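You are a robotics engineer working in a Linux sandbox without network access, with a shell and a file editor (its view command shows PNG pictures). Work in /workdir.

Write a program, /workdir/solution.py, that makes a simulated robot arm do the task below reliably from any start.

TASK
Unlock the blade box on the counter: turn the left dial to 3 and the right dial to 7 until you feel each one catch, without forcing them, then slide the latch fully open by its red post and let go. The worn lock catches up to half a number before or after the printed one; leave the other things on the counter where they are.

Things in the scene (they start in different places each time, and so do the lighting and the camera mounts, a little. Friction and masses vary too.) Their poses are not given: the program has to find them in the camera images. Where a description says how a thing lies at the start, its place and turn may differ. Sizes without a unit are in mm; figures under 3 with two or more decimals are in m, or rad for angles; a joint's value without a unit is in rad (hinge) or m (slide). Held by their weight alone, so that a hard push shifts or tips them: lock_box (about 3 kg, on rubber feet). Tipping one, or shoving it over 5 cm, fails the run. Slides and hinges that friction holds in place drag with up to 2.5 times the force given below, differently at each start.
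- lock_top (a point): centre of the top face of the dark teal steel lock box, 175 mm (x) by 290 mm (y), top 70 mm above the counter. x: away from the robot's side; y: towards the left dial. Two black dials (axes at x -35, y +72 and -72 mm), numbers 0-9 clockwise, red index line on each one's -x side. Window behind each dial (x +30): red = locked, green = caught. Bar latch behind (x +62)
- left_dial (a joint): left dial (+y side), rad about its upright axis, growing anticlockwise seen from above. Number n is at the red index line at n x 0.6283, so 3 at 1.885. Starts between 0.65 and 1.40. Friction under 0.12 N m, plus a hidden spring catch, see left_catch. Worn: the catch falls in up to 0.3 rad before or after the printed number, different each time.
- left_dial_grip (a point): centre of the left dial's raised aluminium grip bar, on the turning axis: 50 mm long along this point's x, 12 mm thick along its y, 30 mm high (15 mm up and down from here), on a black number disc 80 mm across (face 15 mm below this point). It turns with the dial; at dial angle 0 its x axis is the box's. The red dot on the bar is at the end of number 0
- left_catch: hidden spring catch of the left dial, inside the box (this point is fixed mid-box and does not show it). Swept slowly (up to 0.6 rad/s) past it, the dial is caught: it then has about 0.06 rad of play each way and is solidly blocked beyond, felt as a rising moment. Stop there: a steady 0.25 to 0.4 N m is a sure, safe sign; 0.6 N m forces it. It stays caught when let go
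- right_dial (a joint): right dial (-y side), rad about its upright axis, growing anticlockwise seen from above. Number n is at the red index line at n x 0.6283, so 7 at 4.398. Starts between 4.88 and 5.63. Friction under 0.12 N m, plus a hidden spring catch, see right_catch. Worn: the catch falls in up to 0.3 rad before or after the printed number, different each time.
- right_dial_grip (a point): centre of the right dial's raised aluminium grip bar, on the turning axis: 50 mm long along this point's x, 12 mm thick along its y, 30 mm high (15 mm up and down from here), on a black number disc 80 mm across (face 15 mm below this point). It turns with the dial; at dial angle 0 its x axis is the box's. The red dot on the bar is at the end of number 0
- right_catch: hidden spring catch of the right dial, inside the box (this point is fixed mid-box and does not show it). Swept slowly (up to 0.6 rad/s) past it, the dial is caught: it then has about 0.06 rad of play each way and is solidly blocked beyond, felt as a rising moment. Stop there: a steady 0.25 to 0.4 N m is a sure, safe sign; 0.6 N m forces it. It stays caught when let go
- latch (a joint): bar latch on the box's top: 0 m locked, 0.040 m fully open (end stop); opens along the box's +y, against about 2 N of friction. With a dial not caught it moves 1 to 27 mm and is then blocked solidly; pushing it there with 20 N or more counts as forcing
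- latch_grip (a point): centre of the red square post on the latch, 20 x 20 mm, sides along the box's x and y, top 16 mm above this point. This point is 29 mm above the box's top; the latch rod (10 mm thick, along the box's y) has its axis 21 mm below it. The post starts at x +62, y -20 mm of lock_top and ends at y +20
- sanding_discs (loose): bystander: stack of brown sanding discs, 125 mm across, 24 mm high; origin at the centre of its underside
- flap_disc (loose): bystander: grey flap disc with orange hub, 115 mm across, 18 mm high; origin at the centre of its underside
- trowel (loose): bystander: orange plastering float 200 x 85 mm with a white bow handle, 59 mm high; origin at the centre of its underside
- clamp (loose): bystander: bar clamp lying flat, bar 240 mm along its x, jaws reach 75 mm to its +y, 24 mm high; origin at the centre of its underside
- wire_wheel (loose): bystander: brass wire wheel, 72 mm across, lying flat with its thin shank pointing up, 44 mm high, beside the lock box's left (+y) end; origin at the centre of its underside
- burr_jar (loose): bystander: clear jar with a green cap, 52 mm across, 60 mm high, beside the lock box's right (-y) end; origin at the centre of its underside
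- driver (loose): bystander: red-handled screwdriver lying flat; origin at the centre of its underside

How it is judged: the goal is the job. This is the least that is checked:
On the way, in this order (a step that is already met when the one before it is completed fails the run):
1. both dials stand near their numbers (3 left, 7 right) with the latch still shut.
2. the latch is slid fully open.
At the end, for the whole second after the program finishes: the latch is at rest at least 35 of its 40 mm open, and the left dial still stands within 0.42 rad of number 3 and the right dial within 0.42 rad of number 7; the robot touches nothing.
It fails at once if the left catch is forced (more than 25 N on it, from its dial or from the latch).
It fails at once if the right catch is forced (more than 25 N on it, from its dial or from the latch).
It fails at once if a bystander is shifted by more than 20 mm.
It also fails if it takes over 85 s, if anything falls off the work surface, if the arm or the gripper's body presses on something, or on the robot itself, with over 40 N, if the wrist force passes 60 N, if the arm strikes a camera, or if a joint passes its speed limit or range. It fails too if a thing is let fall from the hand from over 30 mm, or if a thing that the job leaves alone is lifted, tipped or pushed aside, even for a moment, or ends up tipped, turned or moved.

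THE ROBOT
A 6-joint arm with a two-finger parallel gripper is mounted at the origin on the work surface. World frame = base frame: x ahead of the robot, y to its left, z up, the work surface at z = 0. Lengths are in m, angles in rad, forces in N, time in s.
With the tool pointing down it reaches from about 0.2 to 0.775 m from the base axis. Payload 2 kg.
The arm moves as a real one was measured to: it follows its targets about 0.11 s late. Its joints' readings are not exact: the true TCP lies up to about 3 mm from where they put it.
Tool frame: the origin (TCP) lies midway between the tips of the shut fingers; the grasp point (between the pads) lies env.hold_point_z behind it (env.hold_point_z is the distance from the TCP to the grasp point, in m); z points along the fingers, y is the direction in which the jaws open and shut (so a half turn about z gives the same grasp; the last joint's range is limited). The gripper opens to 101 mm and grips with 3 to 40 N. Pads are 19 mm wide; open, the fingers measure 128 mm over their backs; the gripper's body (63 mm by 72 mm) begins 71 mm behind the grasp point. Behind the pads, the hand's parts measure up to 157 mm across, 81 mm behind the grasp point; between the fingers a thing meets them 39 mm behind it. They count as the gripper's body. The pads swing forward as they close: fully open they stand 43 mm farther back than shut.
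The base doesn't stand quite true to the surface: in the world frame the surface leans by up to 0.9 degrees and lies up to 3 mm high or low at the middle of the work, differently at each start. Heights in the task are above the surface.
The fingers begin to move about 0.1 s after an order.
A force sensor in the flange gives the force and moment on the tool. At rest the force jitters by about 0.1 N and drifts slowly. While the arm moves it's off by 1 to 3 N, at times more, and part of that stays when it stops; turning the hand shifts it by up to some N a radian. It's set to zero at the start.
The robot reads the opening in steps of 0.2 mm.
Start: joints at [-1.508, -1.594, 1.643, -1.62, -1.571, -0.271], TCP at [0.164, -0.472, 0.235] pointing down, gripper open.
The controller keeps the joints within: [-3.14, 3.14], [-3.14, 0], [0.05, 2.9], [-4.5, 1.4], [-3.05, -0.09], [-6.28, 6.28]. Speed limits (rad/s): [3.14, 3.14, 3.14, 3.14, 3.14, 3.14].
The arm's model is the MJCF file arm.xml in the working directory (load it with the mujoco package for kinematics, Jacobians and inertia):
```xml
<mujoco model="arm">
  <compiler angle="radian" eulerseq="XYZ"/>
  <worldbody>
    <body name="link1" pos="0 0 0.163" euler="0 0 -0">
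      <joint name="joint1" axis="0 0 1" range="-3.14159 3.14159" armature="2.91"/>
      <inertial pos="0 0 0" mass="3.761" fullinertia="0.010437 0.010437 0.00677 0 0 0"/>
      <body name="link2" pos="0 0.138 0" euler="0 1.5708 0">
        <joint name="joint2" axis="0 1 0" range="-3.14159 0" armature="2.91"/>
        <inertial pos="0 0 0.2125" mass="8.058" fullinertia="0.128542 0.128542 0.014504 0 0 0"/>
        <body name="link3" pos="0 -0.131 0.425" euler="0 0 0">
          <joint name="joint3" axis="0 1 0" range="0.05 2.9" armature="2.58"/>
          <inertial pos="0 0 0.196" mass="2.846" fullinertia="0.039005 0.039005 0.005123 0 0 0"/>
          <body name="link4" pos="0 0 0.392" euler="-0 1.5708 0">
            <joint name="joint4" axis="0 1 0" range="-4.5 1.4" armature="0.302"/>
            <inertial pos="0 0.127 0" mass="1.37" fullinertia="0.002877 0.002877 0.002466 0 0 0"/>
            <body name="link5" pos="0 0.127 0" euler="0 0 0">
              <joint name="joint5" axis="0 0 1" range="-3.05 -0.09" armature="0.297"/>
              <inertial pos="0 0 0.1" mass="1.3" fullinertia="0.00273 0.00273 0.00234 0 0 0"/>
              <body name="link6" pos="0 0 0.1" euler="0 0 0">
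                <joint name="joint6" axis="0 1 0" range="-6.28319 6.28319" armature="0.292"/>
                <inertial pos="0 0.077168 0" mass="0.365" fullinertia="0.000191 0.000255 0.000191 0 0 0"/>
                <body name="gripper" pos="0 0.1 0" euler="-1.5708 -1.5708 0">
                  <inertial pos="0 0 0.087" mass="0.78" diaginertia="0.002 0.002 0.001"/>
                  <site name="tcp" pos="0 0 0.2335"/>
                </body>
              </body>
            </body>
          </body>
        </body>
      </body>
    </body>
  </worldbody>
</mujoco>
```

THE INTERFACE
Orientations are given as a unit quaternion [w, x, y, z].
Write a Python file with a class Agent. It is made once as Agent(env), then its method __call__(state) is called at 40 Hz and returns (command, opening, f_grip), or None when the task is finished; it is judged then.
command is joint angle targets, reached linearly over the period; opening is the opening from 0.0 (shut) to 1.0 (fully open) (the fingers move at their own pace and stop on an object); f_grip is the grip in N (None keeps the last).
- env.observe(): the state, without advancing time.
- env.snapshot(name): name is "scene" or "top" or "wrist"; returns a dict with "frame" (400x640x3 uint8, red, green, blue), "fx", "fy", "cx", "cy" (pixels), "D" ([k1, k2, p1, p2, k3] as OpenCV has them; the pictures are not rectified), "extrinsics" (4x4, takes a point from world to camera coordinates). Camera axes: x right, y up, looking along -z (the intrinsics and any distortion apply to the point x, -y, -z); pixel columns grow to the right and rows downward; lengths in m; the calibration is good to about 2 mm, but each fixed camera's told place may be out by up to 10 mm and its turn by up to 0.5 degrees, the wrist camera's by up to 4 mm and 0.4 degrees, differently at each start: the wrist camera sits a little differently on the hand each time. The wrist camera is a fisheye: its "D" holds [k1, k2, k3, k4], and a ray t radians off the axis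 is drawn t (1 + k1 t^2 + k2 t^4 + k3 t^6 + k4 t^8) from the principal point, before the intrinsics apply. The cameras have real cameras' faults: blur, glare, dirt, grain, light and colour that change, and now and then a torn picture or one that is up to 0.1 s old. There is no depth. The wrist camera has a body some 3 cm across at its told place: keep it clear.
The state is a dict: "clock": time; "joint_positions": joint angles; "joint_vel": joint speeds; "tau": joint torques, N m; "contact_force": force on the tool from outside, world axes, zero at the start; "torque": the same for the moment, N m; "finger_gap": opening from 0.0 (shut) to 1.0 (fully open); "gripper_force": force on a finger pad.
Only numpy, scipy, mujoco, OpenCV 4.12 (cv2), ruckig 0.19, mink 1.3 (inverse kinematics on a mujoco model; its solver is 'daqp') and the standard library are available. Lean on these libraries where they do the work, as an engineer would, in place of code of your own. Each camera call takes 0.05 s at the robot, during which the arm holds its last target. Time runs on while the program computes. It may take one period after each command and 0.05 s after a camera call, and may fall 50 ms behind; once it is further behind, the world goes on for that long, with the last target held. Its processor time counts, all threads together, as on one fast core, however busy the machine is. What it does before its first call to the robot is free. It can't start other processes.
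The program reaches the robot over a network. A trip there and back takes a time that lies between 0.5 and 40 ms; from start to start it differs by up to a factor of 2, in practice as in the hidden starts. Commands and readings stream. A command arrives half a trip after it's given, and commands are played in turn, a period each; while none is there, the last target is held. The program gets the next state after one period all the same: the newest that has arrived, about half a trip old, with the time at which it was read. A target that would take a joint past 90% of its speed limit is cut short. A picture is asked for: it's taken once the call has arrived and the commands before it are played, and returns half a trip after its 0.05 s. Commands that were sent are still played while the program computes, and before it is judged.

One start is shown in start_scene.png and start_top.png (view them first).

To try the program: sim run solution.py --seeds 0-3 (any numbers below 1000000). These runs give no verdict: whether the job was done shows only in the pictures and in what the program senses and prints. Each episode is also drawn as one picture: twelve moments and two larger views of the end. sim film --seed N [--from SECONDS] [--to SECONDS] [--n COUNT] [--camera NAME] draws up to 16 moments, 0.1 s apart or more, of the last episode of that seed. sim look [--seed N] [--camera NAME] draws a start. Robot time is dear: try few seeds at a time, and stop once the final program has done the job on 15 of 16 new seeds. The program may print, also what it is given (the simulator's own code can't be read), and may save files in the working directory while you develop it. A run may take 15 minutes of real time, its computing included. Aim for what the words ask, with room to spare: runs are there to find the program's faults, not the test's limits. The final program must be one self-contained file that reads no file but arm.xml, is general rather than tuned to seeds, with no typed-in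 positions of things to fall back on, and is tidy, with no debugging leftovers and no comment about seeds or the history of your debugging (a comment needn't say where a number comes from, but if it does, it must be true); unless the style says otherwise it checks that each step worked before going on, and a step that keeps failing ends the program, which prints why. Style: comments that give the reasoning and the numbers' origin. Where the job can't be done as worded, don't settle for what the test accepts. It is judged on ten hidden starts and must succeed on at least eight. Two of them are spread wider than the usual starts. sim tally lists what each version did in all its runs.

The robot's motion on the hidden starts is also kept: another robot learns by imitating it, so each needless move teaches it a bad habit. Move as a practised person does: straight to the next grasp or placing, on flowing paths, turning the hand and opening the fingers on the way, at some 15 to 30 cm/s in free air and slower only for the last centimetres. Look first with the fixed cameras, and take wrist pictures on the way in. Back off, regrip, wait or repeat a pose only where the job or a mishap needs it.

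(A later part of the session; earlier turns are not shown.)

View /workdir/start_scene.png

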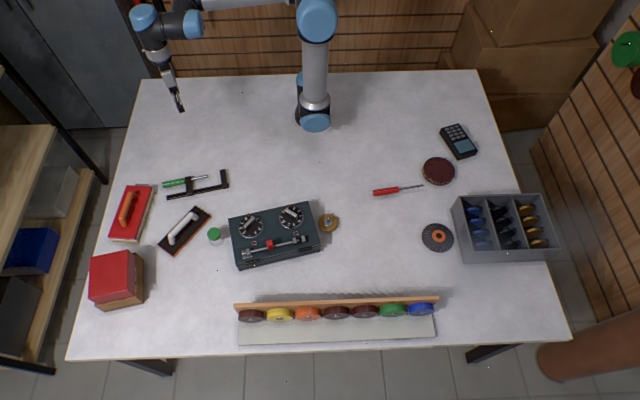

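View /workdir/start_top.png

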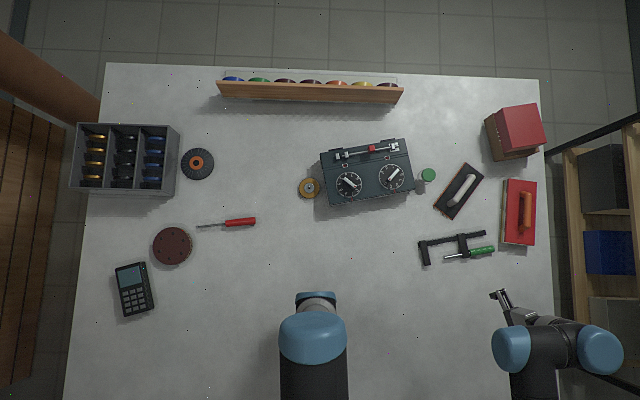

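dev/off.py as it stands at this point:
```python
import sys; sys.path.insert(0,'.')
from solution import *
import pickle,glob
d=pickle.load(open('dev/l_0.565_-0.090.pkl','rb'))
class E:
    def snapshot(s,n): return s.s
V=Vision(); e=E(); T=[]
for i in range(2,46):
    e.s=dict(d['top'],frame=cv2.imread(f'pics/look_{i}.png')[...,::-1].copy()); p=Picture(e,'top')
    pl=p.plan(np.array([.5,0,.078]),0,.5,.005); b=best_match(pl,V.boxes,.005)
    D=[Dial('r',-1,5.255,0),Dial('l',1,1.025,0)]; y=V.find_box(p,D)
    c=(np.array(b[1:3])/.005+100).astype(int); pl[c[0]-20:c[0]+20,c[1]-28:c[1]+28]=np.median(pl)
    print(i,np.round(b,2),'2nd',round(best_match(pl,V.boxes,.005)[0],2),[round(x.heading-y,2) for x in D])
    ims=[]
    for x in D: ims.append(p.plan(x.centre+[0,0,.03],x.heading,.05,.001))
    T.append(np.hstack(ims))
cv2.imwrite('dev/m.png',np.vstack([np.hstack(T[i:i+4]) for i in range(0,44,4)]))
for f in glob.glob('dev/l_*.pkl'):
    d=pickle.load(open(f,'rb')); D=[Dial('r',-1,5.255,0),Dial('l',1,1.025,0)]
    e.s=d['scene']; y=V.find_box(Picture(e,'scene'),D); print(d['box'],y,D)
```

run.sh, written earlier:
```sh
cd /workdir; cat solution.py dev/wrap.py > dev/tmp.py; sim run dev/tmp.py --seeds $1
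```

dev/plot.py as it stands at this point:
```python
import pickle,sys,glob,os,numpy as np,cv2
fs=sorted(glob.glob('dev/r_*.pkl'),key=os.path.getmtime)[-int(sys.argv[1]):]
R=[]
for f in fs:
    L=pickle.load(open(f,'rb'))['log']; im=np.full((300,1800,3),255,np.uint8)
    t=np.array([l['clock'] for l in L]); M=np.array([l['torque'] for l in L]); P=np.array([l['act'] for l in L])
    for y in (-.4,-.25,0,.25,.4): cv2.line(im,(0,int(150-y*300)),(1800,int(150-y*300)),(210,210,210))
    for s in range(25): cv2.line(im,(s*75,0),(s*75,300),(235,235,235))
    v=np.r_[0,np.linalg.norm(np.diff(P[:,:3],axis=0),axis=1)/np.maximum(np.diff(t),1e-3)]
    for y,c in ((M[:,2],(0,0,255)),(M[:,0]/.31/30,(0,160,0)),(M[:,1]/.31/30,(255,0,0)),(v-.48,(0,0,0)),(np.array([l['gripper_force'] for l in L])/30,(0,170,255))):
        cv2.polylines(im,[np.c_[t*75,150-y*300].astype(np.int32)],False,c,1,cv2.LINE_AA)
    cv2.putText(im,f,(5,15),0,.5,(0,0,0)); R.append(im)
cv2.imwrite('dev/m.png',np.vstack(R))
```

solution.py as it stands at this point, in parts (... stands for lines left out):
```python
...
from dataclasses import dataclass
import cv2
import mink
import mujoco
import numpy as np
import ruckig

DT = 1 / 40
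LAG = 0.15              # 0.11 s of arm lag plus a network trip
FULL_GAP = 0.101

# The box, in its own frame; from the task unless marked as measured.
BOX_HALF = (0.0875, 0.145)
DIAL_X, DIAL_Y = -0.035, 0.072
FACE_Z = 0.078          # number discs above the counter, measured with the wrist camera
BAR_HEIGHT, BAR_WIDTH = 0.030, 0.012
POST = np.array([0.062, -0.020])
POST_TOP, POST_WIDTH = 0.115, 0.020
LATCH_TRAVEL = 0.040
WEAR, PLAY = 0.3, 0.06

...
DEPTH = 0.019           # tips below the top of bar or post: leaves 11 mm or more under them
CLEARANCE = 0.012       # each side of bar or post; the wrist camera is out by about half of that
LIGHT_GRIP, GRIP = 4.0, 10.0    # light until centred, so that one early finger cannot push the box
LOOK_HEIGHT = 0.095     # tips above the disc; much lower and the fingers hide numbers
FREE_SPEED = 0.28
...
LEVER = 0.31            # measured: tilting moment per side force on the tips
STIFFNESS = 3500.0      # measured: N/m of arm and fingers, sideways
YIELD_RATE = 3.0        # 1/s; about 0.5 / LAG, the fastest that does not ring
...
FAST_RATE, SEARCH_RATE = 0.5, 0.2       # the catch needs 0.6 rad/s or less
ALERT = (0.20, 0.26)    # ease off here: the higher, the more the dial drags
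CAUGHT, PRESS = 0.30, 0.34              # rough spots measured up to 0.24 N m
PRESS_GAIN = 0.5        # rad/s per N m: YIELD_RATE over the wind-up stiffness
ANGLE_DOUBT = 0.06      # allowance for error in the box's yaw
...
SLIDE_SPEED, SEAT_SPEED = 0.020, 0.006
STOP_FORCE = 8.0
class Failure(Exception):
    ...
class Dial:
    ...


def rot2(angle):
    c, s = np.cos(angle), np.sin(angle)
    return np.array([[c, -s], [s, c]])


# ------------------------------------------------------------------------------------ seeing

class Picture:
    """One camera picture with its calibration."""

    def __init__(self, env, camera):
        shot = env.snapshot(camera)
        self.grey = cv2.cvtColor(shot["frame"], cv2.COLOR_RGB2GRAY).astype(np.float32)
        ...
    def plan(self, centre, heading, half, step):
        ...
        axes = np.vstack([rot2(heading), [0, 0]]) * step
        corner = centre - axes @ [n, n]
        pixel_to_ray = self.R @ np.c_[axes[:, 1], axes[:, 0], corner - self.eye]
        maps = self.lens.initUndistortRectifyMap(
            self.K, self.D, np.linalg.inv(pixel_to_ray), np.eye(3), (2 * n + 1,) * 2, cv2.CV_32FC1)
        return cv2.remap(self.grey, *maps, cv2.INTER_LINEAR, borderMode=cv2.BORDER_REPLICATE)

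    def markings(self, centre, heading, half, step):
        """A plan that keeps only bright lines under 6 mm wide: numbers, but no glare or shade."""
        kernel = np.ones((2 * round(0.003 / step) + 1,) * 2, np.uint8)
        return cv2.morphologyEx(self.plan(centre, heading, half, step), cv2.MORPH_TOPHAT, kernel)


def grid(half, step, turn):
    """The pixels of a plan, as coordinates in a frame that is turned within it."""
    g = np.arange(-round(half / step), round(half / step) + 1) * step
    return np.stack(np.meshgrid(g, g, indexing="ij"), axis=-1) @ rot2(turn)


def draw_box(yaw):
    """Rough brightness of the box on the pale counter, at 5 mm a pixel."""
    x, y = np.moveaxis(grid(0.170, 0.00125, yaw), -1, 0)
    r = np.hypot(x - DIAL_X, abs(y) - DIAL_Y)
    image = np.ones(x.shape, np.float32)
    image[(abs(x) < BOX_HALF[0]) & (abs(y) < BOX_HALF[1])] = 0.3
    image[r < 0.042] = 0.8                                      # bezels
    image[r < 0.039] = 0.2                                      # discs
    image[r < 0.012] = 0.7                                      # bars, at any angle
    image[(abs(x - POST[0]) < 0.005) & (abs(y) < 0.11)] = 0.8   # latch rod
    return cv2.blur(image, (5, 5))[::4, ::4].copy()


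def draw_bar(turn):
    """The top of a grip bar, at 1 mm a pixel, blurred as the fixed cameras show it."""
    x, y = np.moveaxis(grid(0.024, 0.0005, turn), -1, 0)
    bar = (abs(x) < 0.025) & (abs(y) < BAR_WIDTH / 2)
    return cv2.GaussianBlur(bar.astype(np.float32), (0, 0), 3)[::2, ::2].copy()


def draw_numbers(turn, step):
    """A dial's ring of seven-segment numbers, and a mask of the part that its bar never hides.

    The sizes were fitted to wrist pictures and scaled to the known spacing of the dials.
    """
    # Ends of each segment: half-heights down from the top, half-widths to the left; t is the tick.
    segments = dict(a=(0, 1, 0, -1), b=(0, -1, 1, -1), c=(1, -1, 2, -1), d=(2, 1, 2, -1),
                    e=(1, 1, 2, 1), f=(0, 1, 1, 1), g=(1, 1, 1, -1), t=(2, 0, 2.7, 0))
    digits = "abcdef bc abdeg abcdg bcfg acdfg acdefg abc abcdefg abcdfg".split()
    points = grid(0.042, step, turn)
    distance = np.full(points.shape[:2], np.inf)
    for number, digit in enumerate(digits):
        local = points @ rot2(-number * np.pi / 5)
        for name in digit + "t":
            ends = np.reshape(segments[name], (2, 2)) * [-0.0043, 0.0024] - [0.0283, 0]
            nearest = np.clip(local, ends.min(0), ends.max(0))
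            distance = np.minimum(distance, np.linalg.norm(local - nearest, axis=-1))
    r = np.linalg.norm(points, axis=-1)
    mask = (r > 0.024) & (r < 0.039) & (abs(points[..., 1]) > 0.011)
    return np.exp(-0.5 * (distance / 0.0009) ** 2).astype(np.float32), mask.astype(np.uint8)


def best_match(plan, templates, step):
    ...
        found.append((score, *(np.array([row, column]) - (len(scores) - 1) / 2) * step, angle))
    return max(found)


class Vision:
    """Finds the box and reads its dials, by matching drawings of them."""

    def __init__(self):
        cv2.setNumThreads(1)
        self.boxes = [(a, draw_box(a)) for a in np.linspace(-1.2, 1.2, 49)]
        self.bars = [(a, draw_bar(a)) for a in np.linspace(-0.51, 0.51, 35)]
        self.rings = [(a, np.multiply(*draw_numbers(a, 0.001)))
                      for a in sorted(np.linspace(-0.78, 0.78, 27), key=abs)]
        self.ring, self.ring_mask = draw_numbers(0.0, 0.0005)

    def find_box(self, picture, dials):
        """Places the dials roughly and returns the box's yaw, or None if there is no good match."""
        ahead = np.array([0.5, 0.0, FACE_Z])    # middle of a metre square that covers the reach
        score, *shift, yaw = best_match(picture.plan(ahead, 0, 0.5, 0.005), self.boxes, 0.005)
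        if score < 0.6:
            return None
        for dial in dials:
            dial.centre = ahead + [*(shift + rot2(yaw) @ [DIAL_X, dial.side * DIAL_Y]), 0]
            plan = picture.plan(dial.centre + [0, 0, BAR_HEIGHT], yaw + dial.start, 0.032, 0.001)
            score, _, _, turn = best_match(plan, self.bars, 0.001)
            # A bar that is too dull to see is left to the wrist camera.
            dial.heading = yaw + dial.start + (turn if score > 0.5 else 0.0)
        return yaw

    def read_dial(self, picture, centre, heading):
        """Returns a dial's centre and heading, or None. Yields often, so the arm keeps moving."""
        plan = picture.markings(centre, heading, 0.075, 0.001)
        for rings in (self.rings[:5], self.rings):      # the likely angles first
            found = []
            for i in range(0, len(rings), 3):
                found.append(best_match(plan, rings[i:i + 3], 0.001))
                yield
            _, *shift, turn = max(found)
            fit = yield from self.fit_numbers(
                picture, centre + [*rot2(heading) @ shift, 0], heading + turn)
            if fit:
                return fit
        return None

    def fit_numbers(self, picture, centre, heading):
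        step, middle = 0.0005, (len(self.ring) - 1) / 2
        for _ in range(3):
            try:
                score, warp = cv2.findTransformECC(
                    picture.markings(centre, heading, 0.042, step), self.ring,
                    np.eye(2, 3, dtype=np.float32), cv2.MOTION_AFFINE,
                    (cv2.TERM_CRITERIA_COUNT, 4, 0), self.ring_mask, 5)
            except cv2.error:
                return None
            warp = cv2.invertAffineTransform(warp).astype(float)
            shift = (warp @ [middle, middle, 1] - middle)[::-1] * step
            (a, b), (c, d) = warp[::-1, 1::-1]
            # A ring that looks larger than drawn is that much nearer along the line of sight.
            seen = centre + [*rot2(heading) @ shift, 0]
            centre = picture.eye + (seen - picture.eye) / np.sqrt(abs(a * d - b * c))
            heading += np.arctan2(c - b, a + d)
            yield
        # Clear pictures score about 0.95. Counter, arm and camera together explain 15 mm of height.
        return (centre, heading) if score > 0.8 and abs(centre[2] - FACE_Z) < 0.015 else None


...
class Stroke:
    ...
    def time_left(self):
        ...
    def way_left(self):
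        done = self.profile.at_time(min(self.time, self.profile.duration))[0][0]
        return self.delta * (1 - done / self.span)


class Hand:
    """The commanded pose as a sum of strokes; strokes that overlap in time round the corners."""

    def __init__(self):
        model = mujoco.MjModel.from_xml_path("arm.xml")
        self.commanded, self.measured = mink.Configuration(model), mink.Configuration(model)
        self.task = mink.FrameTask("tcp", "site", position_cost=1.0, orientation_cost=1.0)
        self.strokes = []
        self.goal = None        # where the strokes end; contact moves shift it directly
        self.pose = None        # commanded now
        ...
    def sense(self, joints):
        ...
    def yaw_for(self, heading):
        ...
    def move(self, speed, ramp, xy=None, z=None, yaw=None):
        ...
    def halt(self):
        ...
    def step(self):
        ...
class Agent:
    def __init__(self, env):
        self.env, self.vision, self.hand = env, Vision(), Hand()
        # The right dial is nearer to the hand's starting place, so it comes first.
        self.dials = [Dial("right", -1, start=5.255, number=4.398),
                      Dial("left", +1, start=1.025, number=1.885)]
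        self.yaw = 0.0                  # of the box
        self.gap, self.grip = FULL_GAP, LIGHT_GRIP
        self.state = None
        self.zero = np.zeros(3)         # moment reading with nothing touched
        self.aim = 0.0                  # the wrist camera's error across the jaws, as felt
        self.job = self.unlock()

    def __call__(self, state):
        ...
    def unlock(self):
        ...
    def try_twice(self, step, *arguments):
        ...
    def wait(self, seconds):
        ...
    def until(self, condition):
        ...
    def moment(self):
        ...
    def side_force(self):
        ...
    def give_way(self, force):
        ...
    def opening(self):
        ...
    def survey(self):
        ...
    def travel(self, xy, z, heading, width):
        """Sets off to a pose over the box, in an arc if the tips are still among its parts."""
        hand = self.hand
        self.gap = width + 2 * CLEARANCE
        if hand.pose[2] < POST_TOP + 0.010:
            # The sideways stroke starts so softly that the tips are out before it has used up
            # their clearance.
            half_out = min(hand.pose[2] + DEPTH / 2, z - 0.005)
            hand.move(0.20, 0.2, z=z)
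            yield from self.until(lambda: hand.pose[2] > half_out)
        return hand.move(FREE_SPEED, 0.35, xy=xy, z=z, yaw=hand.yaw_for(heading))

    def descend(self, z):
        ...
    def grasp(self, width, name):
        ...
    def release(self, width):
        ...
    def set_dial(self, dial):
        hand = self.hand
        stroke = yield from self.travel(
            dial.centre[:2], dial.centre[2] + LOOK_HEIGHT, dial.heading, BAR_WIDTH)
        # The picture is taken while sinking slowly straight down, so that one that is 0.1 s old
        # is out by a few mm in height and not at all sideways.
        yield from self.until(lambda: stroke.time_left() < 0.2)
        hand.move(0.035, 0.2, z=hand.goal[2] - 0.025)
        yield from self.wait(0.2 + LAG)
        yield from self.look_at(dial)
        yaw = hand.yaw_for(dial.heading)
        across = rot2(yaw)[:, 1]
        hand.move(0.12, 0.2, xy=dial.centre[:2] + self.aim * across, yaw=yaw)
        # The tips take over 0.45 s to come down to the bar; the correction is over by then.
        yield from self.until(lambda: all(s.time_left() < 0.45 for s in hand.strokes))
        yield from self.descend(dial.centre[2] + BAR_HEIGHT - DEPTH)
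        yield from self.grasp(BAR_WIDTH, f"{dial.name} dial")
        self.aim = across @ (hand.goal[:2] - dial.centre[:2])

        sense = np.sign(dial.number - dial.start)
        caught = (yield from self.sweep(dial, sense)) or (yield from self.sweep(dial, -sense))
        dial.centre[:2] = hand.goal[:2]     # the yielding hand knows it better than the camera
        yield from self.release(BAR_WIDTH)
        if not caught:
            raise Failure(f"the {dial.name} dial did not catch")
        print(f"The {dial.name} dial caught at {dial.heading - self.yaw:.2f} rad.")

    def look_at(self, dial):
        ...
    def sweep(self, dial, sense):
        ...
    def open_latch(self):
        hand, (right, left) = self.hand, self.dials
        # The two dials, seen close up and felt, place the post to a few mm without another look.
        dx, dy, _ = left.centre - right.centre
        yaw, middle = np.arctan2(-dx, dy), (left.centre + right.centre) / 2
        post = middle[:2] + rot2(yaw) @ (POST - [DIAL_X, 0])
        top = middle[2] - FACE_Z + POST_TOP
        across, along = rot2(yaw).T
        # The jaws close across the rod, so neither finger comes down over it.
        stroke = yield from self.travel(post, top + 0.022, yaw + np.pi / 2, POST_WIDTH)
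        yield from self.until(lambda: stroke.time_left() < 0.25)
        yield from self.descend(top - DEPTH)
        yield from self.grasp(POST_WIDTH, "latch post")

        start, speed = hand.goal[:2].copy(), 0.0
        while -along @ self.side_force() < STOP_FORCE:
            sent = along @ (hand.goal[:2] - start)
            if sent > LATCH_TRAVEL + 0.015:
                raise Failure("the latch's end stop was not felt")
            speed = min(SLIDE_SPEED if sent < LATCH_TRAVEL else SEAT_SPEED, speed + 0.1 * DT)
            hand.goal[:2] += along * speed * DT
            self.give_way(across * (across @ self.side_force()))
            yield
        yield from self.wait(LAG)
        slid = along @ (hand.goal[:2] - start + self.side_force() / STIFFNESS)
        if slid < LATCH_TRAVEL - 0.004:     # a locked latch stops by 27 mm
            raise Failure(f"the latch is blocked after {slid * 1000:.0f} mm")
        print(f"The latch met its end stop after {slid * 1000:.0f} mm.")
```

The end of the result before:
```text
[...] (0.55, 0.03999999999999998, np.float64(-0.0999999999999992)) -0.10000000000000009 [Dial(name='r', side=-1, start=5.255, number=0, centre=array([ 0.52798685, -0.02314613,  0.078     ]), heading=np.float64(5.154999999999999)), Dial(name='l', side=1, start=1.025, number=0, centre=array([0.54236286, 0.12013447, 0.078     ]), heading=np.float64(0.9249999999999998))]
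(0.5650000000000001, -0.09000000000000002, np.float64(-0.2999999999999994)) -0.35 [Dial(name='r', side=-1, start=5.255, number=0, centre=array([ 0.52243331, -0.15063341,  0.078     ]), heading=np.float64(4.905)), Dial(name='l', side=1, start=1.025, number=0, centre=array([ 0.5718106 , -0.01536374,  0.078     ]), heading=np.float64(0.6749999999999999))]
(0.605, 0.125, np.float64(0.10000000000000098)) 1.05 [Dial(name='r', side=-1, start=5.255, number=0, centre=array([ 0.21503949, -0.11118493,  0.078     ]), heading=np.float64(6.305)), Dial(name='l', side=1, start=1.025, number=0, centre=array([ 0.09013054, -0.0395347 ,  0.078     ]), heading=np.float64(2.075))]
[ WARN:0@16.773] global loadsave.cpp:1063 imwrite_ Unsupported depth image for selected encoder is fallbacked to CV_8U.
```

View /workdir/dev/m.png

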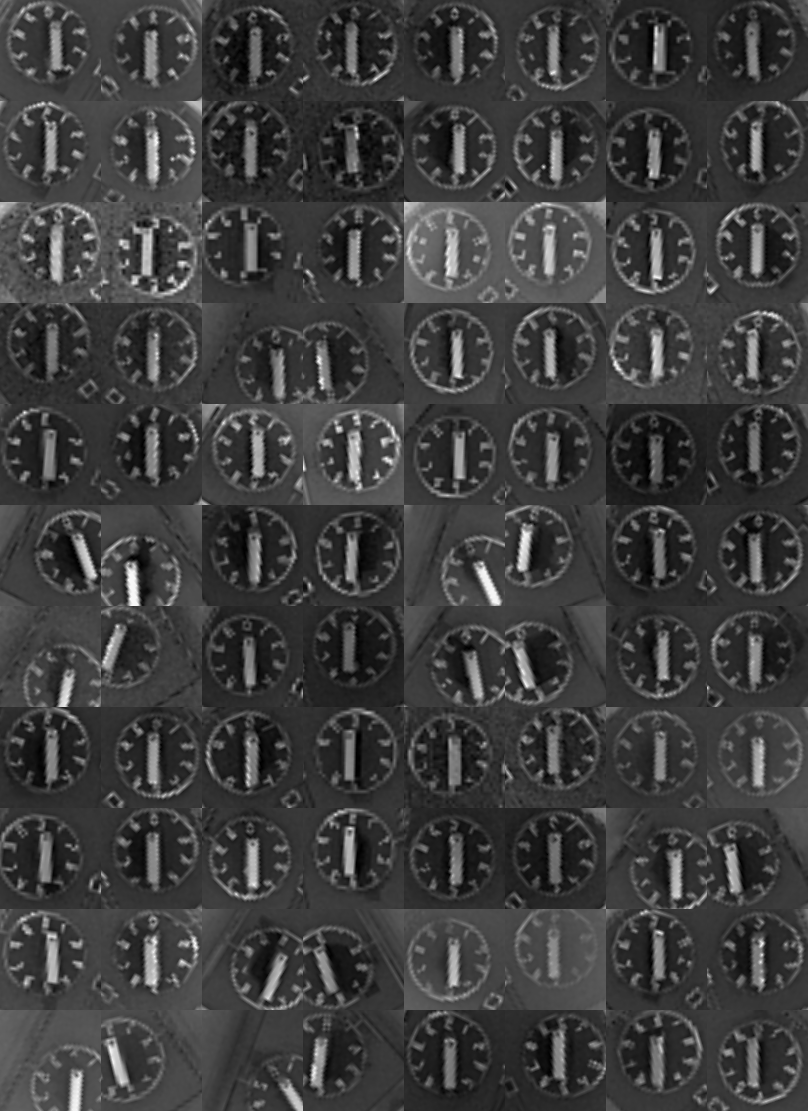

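```bash
cd /workdir; cat > dev/off2.py <<'E'
import sys,time; sys.path.insert(0,'.')
from solution import *
import pickle,glob
d=pickle.load(open('dev/l_0.565_-0.090.pkl','rb'))
class E:
    def snapshot(s,n): return s.s
e=E(); P=[]
for i in range(2,46):
    e.s=dict(d['top'],frame=cv2.imread(f'pics/look_{i}.png')[...,::-1].copy()); P.append(Picture(e,'top'))
for f in sorted(glob.glob('dev/l_*.pkl')):
    e.s=pickle.load(open(f,'rb'))['scene']; P.append(Picture(e,'scene'))
def draw(yaw,step):
    x, y = np.moveaxis(grid(0.150, step/3, yaw), -1, 0)
    r = np.hypot(x - DIAL_X, abs(y) - DIAL_Y)
    im=np.zeros(x.shape,np.float32)
    im[(r>.028)&(r<.043)]=.4
    im[(abs(x - POST[0]) < 0.005) & (abs(y) < 0.11)] = .7
    im[(abs(x - .03) < 0.007) & (abs(abs(y)-DIAL_Y) < 0.009)] = .4
    for side,st in ((-1,5.255),(1,1.025)):
        for t in np.linspace(-.3,.3,5):
            u,v=np.moveaxis(np.stack([x-DIAL_X,y-side*DIAL_Y],-1)@rot2(st+t),-1,0)
            im[(abs(u)<.025)&(abs(v)<.006)]+=.2
    return cv2.GaussianBlur(im,(0,0),2)[::3,::3].copy()
step=.005
TT=[(a,draw(a,step)) for a in np.linspace(-1.2,1.2,41)]
for name in ('tophat','logtophat','mix'):
    out=[];T=[]
    for p in P:
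        pl=p.plan(np.array([.5,0,.085]),0,.5,step)
        op=cv2.morphologyEx(pl,cv2.MORPH_OPEN,np.ones((5,5),np.uint8))
        f={'tophat':pl-op,'logtophat':np.log((pl+10)/(op+10)),'mix':(pl-op)/(pl+10)}[name]
        t0=time.time(); b=best_match(f,TT,step); t0=time.time()-t0
        c=(np.array(b[1:3])/step+100).astype(int); f[c[0]-20:c[0]+20,c[1]-28:c[1]+28]=np.median(f)
        out.append((b[0],best_match(f,TT,step)[0]))
        T.append(p.plan(np.array([.5+b[1],b[2],.085]),b[3],.16,.002)[25:-25])
    out=np.array(out); print(name,t0,np.sort(out[:,0])[:8].round(2),np.median(out[:,0]),np.sort(out[:,1])[-4:].round(2),out[-3:].round(2))
    T.append(T[0]*0)
    cv2.imwrite(f'dev/m_{name}.png',np.vstack([np.hstack(T[i:i+8]) for i in range(0,48,8)]).astype(np.uint8))
E
python dev/off2.py
```

View /workdir/dev/m_logtophat.png

```text
tophat 0.15146231651306152 [0.44 0.45 0.46 0.52 0.55 0.55 0.56 0.56] 0.5936400294303894 [0.4  0.4  0.4  0.41] [[0.44 0.33]
 [0.46 0.39]
 [0.45 0.39]]
logtophat 0.03920316696166992 [0.46 0.47 0.47 0.57 0.58 0.59 0.6  0.6 ] 0.6357434988021851 [0.41 0.42 0.42 0.43] [[0.47 0.34]
 [0.47 0.41]
 [0.46 0.37]]
mix 0.041390419006347656 [0.45 0.47 0.47 0.56 0.58 0.58 0.58 0.59] 0.6265823245048523 [0.42 0.42 0.42 0.42] [[0.47 0.34]
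 [0.47 0.41]
 [0.45 0.37]]
```

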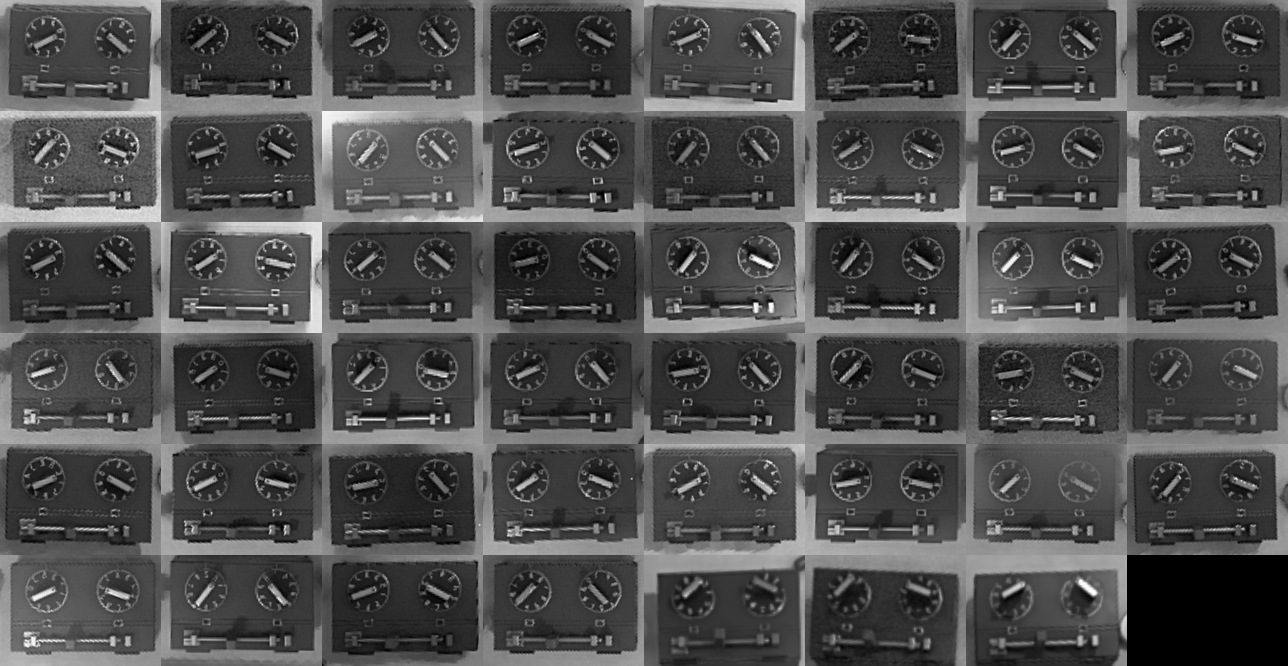

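```bash
cd /workdir; python - <<'E'
s=open('solution.py').read()
def rep(a,b):
    global s
    assert s.count(a)==1,a
    s=s.replace(a,b)
def between(a,b,new):
    global s
    i=s.index(a); j=s.index(b,i); s=s[:i]+new+s[j:]
rep("BOX_HALF = (0.0875, 0.145)\n","")
rep("DIAL_X, DIAL_Y = -0.035, 0.072\n","DIAL_X, DIAL_Y, WINDOW_X = -0.035, 0.072, 0.030\n")
between("    def markings(","\n\ndef grid",'''    def markings(self, centre, heading, half, step, width=0.006):
        """A plan of bright things under width across, relative to their ground: no shade or glare."""
        plan = np.log(self.plan(centre, heading, half, step) + 10)      # 10 tames grain in the dark
        kernel = np.ones((2 * round(width / 2 / step) + 1,) * 2, np.uint8)
        return cv2.morphologyEx(plan, cv2.MORPH_TOPHAT, kernel)
''')
between("def draw_box(","\n\ndef draw_bar",'''def draw_box(yaw, dials):
    """The box's bright parts at 5 mm a pixel. Its outline is left out: shadows shift it."""
    points = grid(0.150, 0.005 / 3, yaw)
    x, y = np.moveaxis(points, -1, 0)
    r = np.hypot(x - DIAL_X, abs(y) - DIAL_Y)
    image = np.zeros(x.shape, np.float32)
    image[(r > 0.028) & (r < 0.043)] = 0.4                                      # numbers, bezels
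    image[(abs(x - WINDOW_X) < 0.007) & (abs(abs(y) - DIAL_Y) < 0.009)] = 0.4   # window frames
    image[(abs(x - POST[0]) < 0.005) & (abs(y) < 0.11)] = 0.7                   # latch rod
    for dial in dials:
        for turn in np.linspace(-0.3, 0.3, 5):      # each bar, smeared over its starting angles
            image += 0.2 * on_bar((points - [DIAL_X, dial.side * DIAL_Y]) @ rot2(dial.start + turn))
    return cv2.GaussianBlur(image, (0, 0), 2)[::3, ::3].copy()
''')
rep("def draw_box(",'''def on_bar(points):
    return np.all(abs(points) < [0.025, BAR_WIDTH / 2], axis=-1).astype(np.float32)


def draw_box(''')
between("    x, y = np.moveaxis(grid(0.024","\n\ndef draw_numbers",'''    return cv2.GaussianBlur(on_bar(grid(0.029, 0.0005, turn)), (0, 0), 3)[::2, ::2].copy()
''')
rep("    def __init__(self):\n        cv2.setNumThreads(1)","    def __init__(self, dials):\n        cv2.setNumThreads(1)")
rep("draw_box(a)) for a in np.linspace(-1.2, 1.2, 49)","draw_box(a, dials)) for a in np.linspace(-1.2, 1.2, 61)")
between("        score, *shift, yaw = best_match(picture.plan(ahead","    def read_dial",'''        plan = picture.markings(ahead, 0, 0.5, 0.005, width=0.020)
        score, *middle, yaw = best_match(plan, self.boxes, 0.005)
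        if score < 0.45:    # from the top camera the box scores about 0.6, clutter up to 0.43
            return None
        scores = []
        for dial in dials:
            dial.centre = ahead + [*(middle + rot2(yaw) @ [DIAL_X, dial.side * DIAL_Y]), 0]
            dial.heading = yaw + dial.start
            plan = picture.plan(dial.centre + [0, 0, BAR_HEIGHT], dial.heading, 0.040, 0.001)
            score, *shift, turn = best_match(plan, self.bars, 0.001)
            scores.append(score)
            if score > 0.5:     # a bar that is too dull to see is left to the wrist camera
                dial.centre[:2] += rot2(dial.heading) @ shift
                dial.heading += turn
        return box_yaw(dials) if min(scores) > 0.5 else yaw

''')
rep('''# ------------------------------------------------------------------------------------ seeing
''','''def box_yaw(dials):
    """The box's y axis runs from the right dial to the left one."""
    dx, dy, _ = sum(dial.side * dial.centre for dial in dials)
    return np.arctan2(-dx, dy)


# ------------------------------------------------------------------------------------ seeing
''')
rep('''        self.env, self.vision, self.hand = env, Vision(), Hand()
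''','')
rep('''number=1.885)]
''','''number=1.885)]
        self.env, self.vision, self.hand = env, Vision(self.dials), Hand()
''')
rep("        hand, (right, left) = self.hand, self.dials\n","        hand = self.hand\n")
rep('''        dx, dy, _ = left.centre - right.centre
        yaw, middle = np.arctan2(-dx, dy), (left.centre + right.centre) / 2
''','''        yaw, middle = box_yaw(self.dials), np.mean([dial.centre for dial in self.dials], axis=0)
''')
open('solution.py','w').write(s)
E
cat > dev/off.py <<'E'
import sys; sys.path.insert(0,'.')
src=open('solution.py').read().replace("        # Clear pictures","        self.score=score\n        # Clear").replace("        return box_yaw(dials) if","        self.dbg=(yaw,scores)\n        return box_yaw(dials) if")
exec(src)
import pickle,glob
d=pickle.load(open('dev/l_0.565_-0.090.pkl','rb'))
class E:
    def snapshot(s,n): return s.s
D=[Dial('r',-1,5.255,0),Dial('l',1,1.025,0)]
V=Vision(D); e=E(); T=[]
for i in range(2,46):
    e.s=dict(d['top'],frame=cv2.imread(f'pics/look_{i}.png')[...,::-1].copy()); p=Picture(e,'top')
    y=V.find_box(p,D); print(i,round(y-V.dbg[0],3),np.round(V.dbg[1],2),round(np.linalg.norm(D[0].centre-D[1].centre),3),end=' | ')
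    T.append(np.hstack([p.plan(x.centre+[0,0,.03],x.heading,.05,.001) for x in D]))
cv2.imwrite('dev/m.png',np.vstack([np.hstack(T[i:i+4]) for i in range(0,44,4)]).astype(np.uint8))
def run(g):
    try:
        while 1: next(g)
    except StopIteration as s: return s.value
rng=np.random.default_rng(0); print()
for f in sorted(glob.glob('dev/r_*.pkl'))[1:]:
    r=pickle.load(open(f,'rb')); e.s=r['shots'][0][1]; y=V.find_box(Picture(e,'top'),D)
    for x,sh in zip(D,r['shots'][1:]):
        e.s=sh[1]; p=Picture(e,'wrist'); c,h=run(V.read_dial(p,x.centre,x.heading)); sc=V.score; err=[]
        for k in range(20):
            o=run(V.read_dial(p,c+rng.uniform(-1,1,3)*[.022,.022,.008],h+rng.uniform(-.4,.4)))
            err.append(9 if o is None else np.linalg.norm(o[0]-c)*1e3+abs(o[1]-h)*50)
        print(f,round(y,3),round(sc,3),c.round(4),round(h-x.heading,3),round(max(err),2))
E
python dev/off.py
```

View /workdir/dev/m.png

```text
2 -0.026 [0.74 0.81] 0.143 | 3 0.028 [0.73 0.7 ] 0.14 | 4 -0.005 [0.81 0.75] 0.145 | 5 -0.017 [0.84 0.83] 0.139 | 6 -0.011 [0.73 0.8 ] 0.143 | 7 0.003 [0.84 0.79] 0.142 | 8 0.001 [0.79 0.8 ] 0.143 | 9 -0.023 [0.87 0.83] 0.141 | 10 0.021 [0.78 0.68] 0.141 | 11 0.011 [0.82 0.85] 0.143 | 12 0.025 [0.8  0.78] 0.14 | 13 -0.015 [0.77 0.81] 0.144 | 14 0.035 [0.78 0.79] 0.143 | 15 -0.001 [0.76 0.73] 0.142 | 16 -0.011 [0.76 0.8 ] 0.143 | 17 -0.007 [0.8  0.75] 0.143 | 18 0.004 [0.78 0.81] 0.144 | 19 0.022 [0.73 0.74] 0.141 | 20 -0.005 [0.8  0.84] 0.143 | 21 -0.002 [0.81 0.79] 0.143 | 22 0.002 [0.79 0.82] 0.144 | 23 0.003 [0.83 0.77] 0.144 | 24 0.032 [0.84 0.82] 0.141 | 25 0.016 [0.75 0.78] 0.144 | 26 -0.012 [0.76 0.77] 0.141 | 27 0.025 [0.8  0.79] 0.141 | 28 0.033 [0.75 0.77] 0.142 | 29 -0.013 [0.8  0.85] 0.141 | 30 0.028 [0.8 0.8] 0.145 | 31 0.018 [0.83 0.78] 0.144 | 32 0.017 [0.81 0.73] 0.14 | 33 -0.008 [0.85 0.87] 0.145 | 34 0.001 [0.8  0.83] 0.148 | 35 -0.023 [0.83 0.8 ] 0.141 | 36 0.007 [0.82 0.81] 0.145 | 37 -0.02 [0.83 0.83] 0.144 | 38 0.007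 [0.78 0.86] 0.144 | 39 -0.01 [0.71 0.71] 0.142 | 40 0.009 [0.82 0.83] 0.141 | 41 0.008 [0.79 0.8 ] 0.141 | 42 0.003 [0.86 0.86] 0.144 | 43 0.001 [0.82 0.84] 0.143 | 44 0.031 [0.83 0.84] 0.145 | 45 0.055 [0.76 0.69] 0.144 | 
dev/r_215648638.pkl 0.395 0.966 [ 0.5313 -0.0897  0.0764] 0.045 0.01
dev/r_215648638.pkl 0.395 0.967 [0.4767 0.0447 0.0773] 0.001 0.02
dev/r_215651001.pkl -0.289 0.974 [ 0.5037 -0.148   0.0805] 0.025 0.02
dev/r_215651001.pkl -0.289 0.962 [ 0.5476 -0.0081  0.0822] 0.008 0.01
dev/r_215652547.pkl -0.098 0.982 [ 0.4971 -0.0288  0.0769] 0.022 0.07
dev/r_215652547.pkl -0.098 0.956 [0.5151 0.1173 0.079 ] 0.012 0.11
dev/r_215655859.pkl 0.088 0.943 [0.589  0.0405 0.0777] 0.049 0.14
dev/r_215655859.pkl 0.088 0.974 [0.5789 0.1823 0.0773] 0.024 0.01
```

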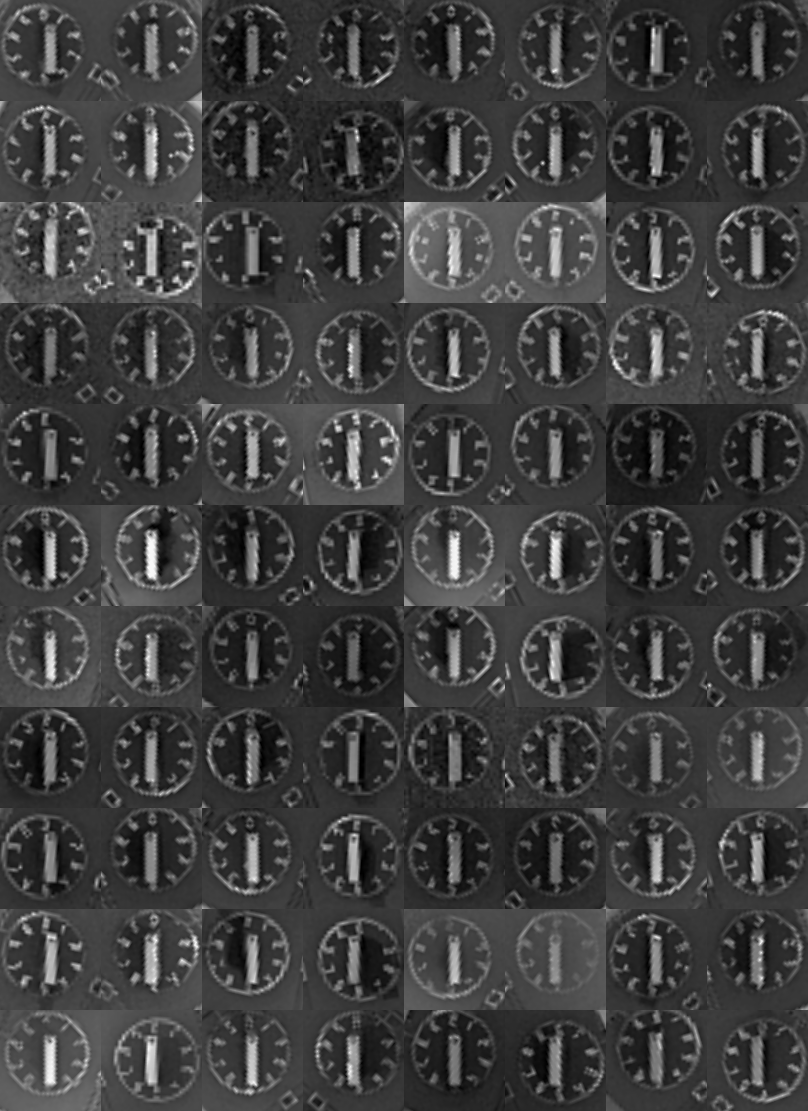

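```bash
cd /workdir; sh dev/run.sh 9-11 | grep -v drawn; sh dev/run.sh 19 | grep -v drawn; sh dev/run.sh 44| grep -v drawn; python dev/plot.py 5
```

View /workdir/dev/m.png

```text
seed 9: ran (22.67 s, 0.12 s of it while the program computed)
  peaks (forces smoothed over 0.04 s; joint_speed as a share of its limit): {'wrist_N': 11.46, 'joint_speed': 0.42}
  printed:
    The right dial caught at 4.53 rad.
    The left dial caught at 2.20 rad.
    The latch met its end stop after 39 mm.
    /workdir/dev/r_216137720.pkl
seed 10: ran (21.97 s, 0.07 s of it while the program computed)
  peaks (forces smoothed over 0.04 s; joint_speed as a share of its limit): {'wrist_N': 10.89, 'joint_speed': 0.35}
  printed:
    The right dial caught at 4.49 rad.
    The left dial caught at 2.13 rad.
    The latch met its end stop after 39 mm.
    /workdir/dev/r_216136751.pkl
seed 11: ran (23.31 s, 0.11 s of it while the program computed)
  peaks (forces smoothed over 0.04 s; joint_speed as a share of its limit): {'wrist_N': 12.3, 'joint_speed': 0.3}
  printed:
    The right dial caught at 4.06 rad.
    The left dial caught at 1.75 rad.
    The latch met its end stop after 39 mm.
    /workdir/dev/r_216136738.pkl
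3 run
seed 19: ran (24.09 s, 0.07 s of it while the program computed)
  peaks (forces smoothed over 0.04 s; joint_speed as a share of its limit): {'wrist_N': 14.67, 'joint_speed': 0.31}
  printed:
    The right dial caught at 4.31 rad.
    The left dial caught at 2.17 rad.
    The latch met its end stop after 38 mm.
    /workdir/dev/r_216179748.pkl
1 run
seed 44: ran (22.94 s, 0.12 s of it while the program computed)
  peaks (forces smoothed over 0.04 s; joint_speed as a share of its limit): {'wrist_N': 11.05, 'joint_speed': 0.27}
  printed:
    The right dial caught at 4.16 rad.
    The left dial caught at 1.80 rad.
    The latch met its end stop after 39 mm.
    /workdir/dev/r_216218995.pkl
1 run
```

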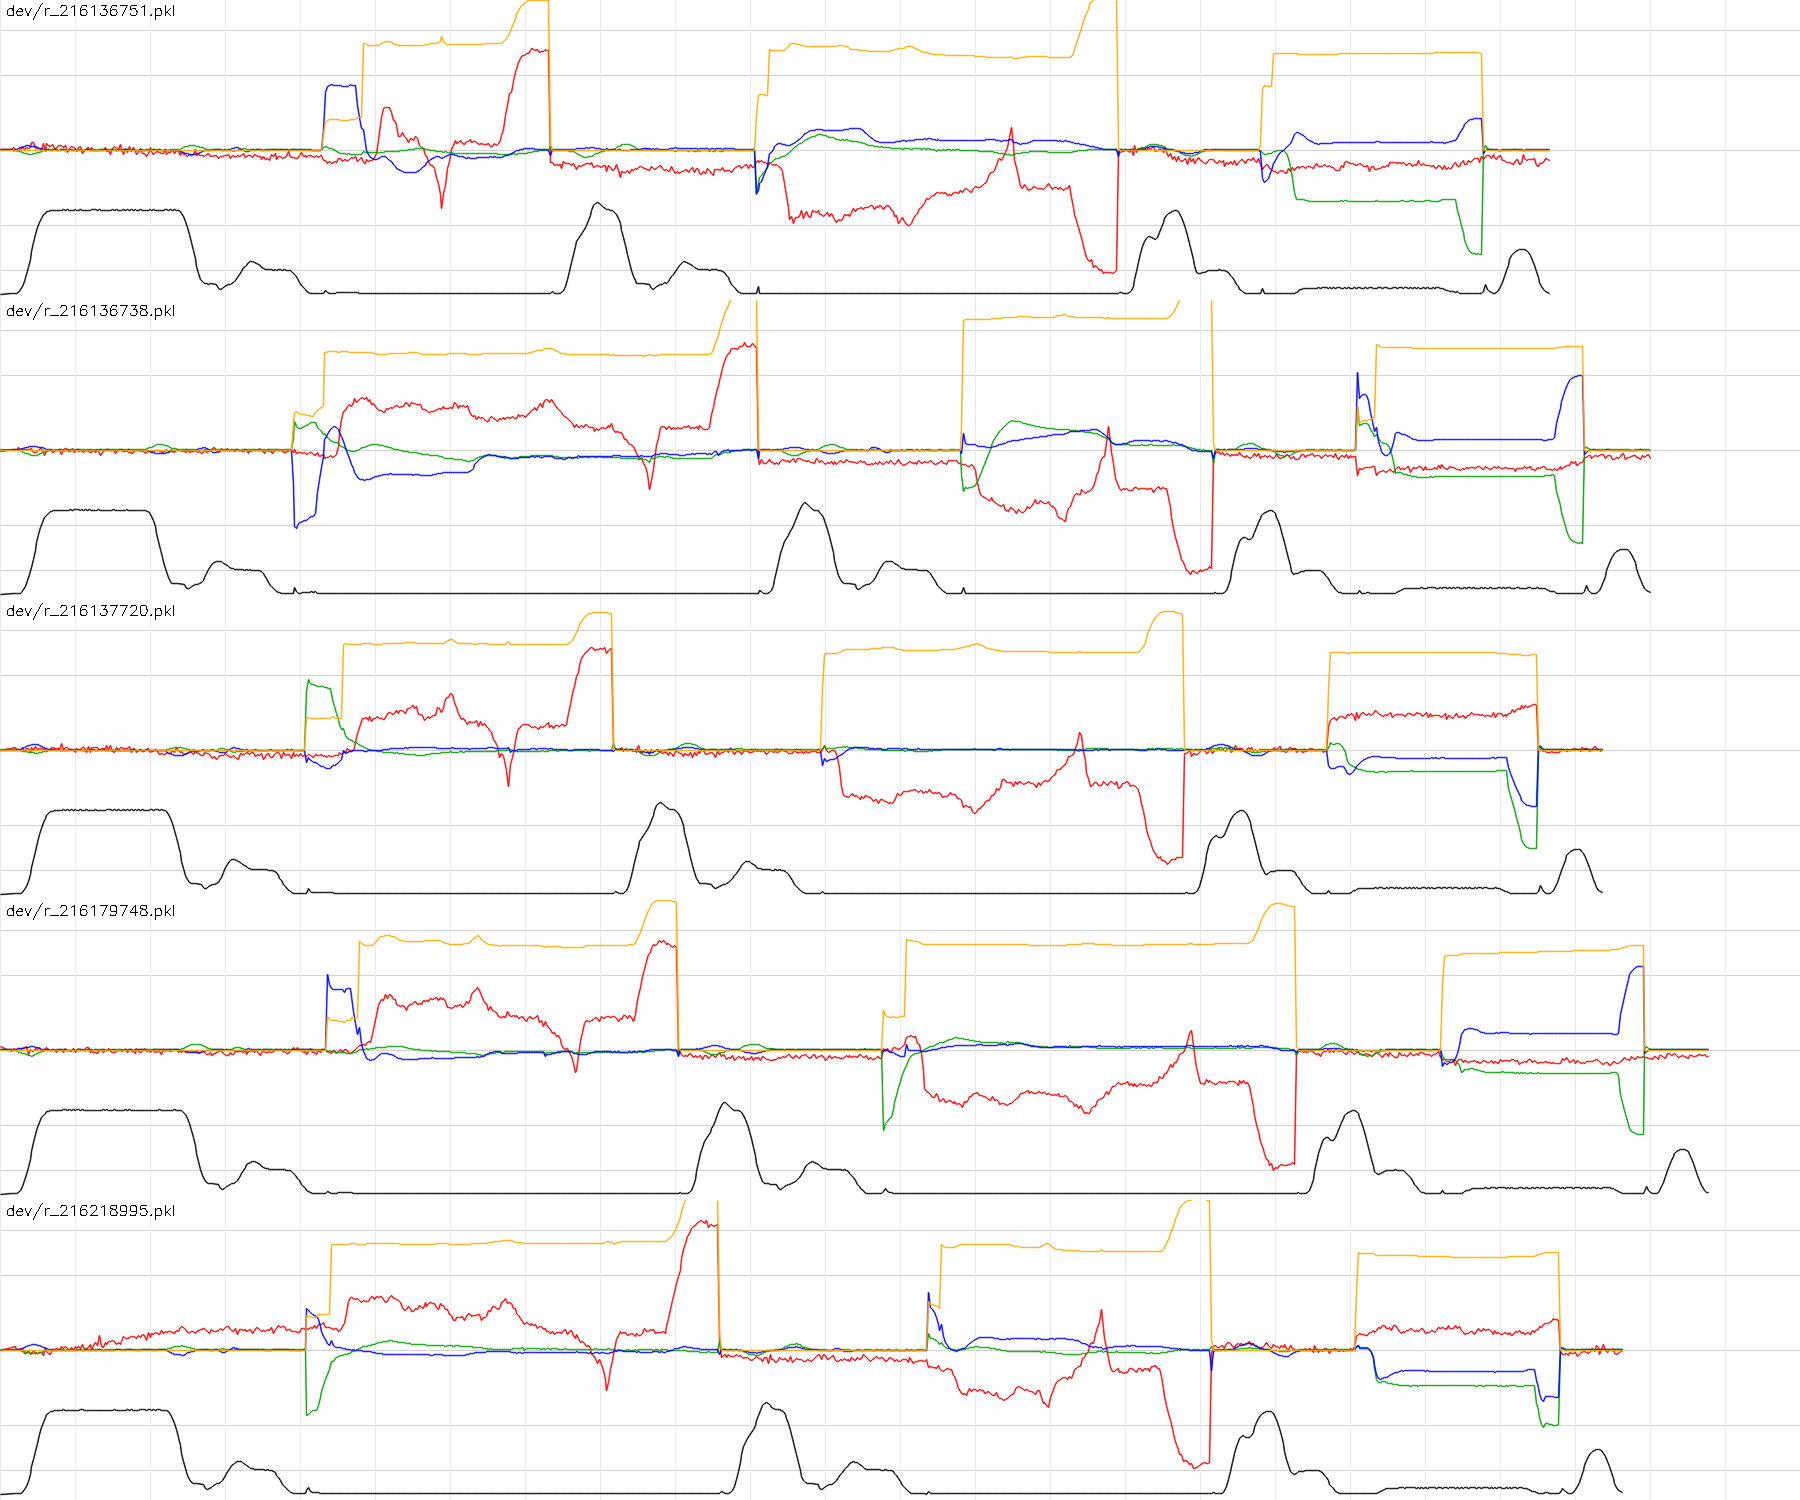

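```bash
cd /workdir; cat > dev/an.py <<'E'
import pickle,glob,os,sys,numpy as np,collections,itertools
for f in sorted(glob.glob('dev/r_*.pkl'),key=os.path.getmtime)[-int(sys.argv[1]):]:
    L=pickle.load(open(f,'rb'))['log']; mz=np.array([l['torque'][2] for l in L]); y=np.array([l['pose'][3] for l in L]); o=[]
    for k,g in itertools.groupby(range(len(L)),lambda i:'sweep' in L[i]['tag']):
        if not k: continue
        I=list(g); s=np.sign(y[I[-1]]-y[I[0]])
        j=I[0]
        while L[j]['gap']==0: j-=1
        z0=mz[j+1:j+5].mean(); z1=mz[I[-1]+8:I[-1]+16].mean()
        h=collections.deque([.12]*60,60); tr=0; rough=0
        for i in I:
            m=-s*(mz[i]-z0); tr+=abs(y[i]-y[i-1])
            while tr>.005: h.append(m); tr-=.005
            if abs(y[i]-y[I[-1]])>.07: rough=max(rough,m-np.median(h))
        dr=-s*(z1-z0)
        o.append('drift %5.2f truedrag %.2f rough %.2f truepeak %.2f end %.2f'%(dr,np.median(h)-dr,rough,(-s*(mz[I]-z1)).max(),(-s*(mz[I[-8:]]-z1)).mean()))
    M=np.array([l['torque'] for l in L]); F=np.linalg.norm(M[:,:2],axis=1)/.31
    print(f[-10:-4],' | '.join(o),'| side %.1f'%F.max(),'pics',len(pickle.load(open(f,'rb'))['shots']))
E
python dev/an.py 9
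```

```text
648638 drift  0.01 truedrag 0.09 rough 0.05 truepeak 0.34 end 0.34 | drift  0.01 truedrag 0.11 rough 0.05 truepeak 0.34 end 0.33 | side 11.8 pics 3
651001 drift  0.01 truedrag 0.06 rough 0.05 truepeak 0.35 end 0.35 | drift  0.02 truedrag 0.10 rough 0.06 truepeak 0.33 end 0.33 | side 12.5 pics 3
652547 drift  0.05 truedrag 0.12 rough 0.07 truepeak 0.33 end 0.32 | drift  0.02 truedrag 0.07 rough 0.07 truepeak 0.35 end 0.34 | side 11.7 pics 3
655859 drift -0.07 truedrag 0.08 rough 0.04 truepeak 0.43 end 0.43 | drift -0.09 truedrag 0.08 rough 0.03 truepeak 0.44 end 0.43 | side 11.9 pics 3
136751 drift -0.03 truedrag 0.07 rough 0.04 truepeak 0.39 end 0.38 | drift -0.05 truedrag 0.12 rough 0.07 truepeak 0.41 end 0.40 | side 10.9 pics 3
136738 drift -0.04 truedrag 0.11 rough 0.06 truepeak 0.40 end 0.39 | drift -0.03 truedrag 0.12 rough 0.05 truepeak 0.40 end 0.39 | side 12.0 pics 3
137720 drift  0.02 truedrag 0.08 rough 0.05 truepeak 0.34 end 0.33 | drift  0.00 truedrag 0.10 rough 0.06 truepeak 0.37 end 0.36 | side 11.4 pics 3
179748 drift -0.01 truedrag 0.12 rough 0.07 truepeak 0.38 end 0.38 | drift -0.02 truedrag 0.10 rough 0.04 truepeak 0.40 end 0.38 | side 11.9 pics 3
218995 drift -0.09 truedrag 0.07 rough 0.04 truepeak 0.45 end 0.44 | drift -0.05 truedrag 0.08 rough 0.05 truepeak 0.41 end 0.40 | side 9.3 pics 3
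```

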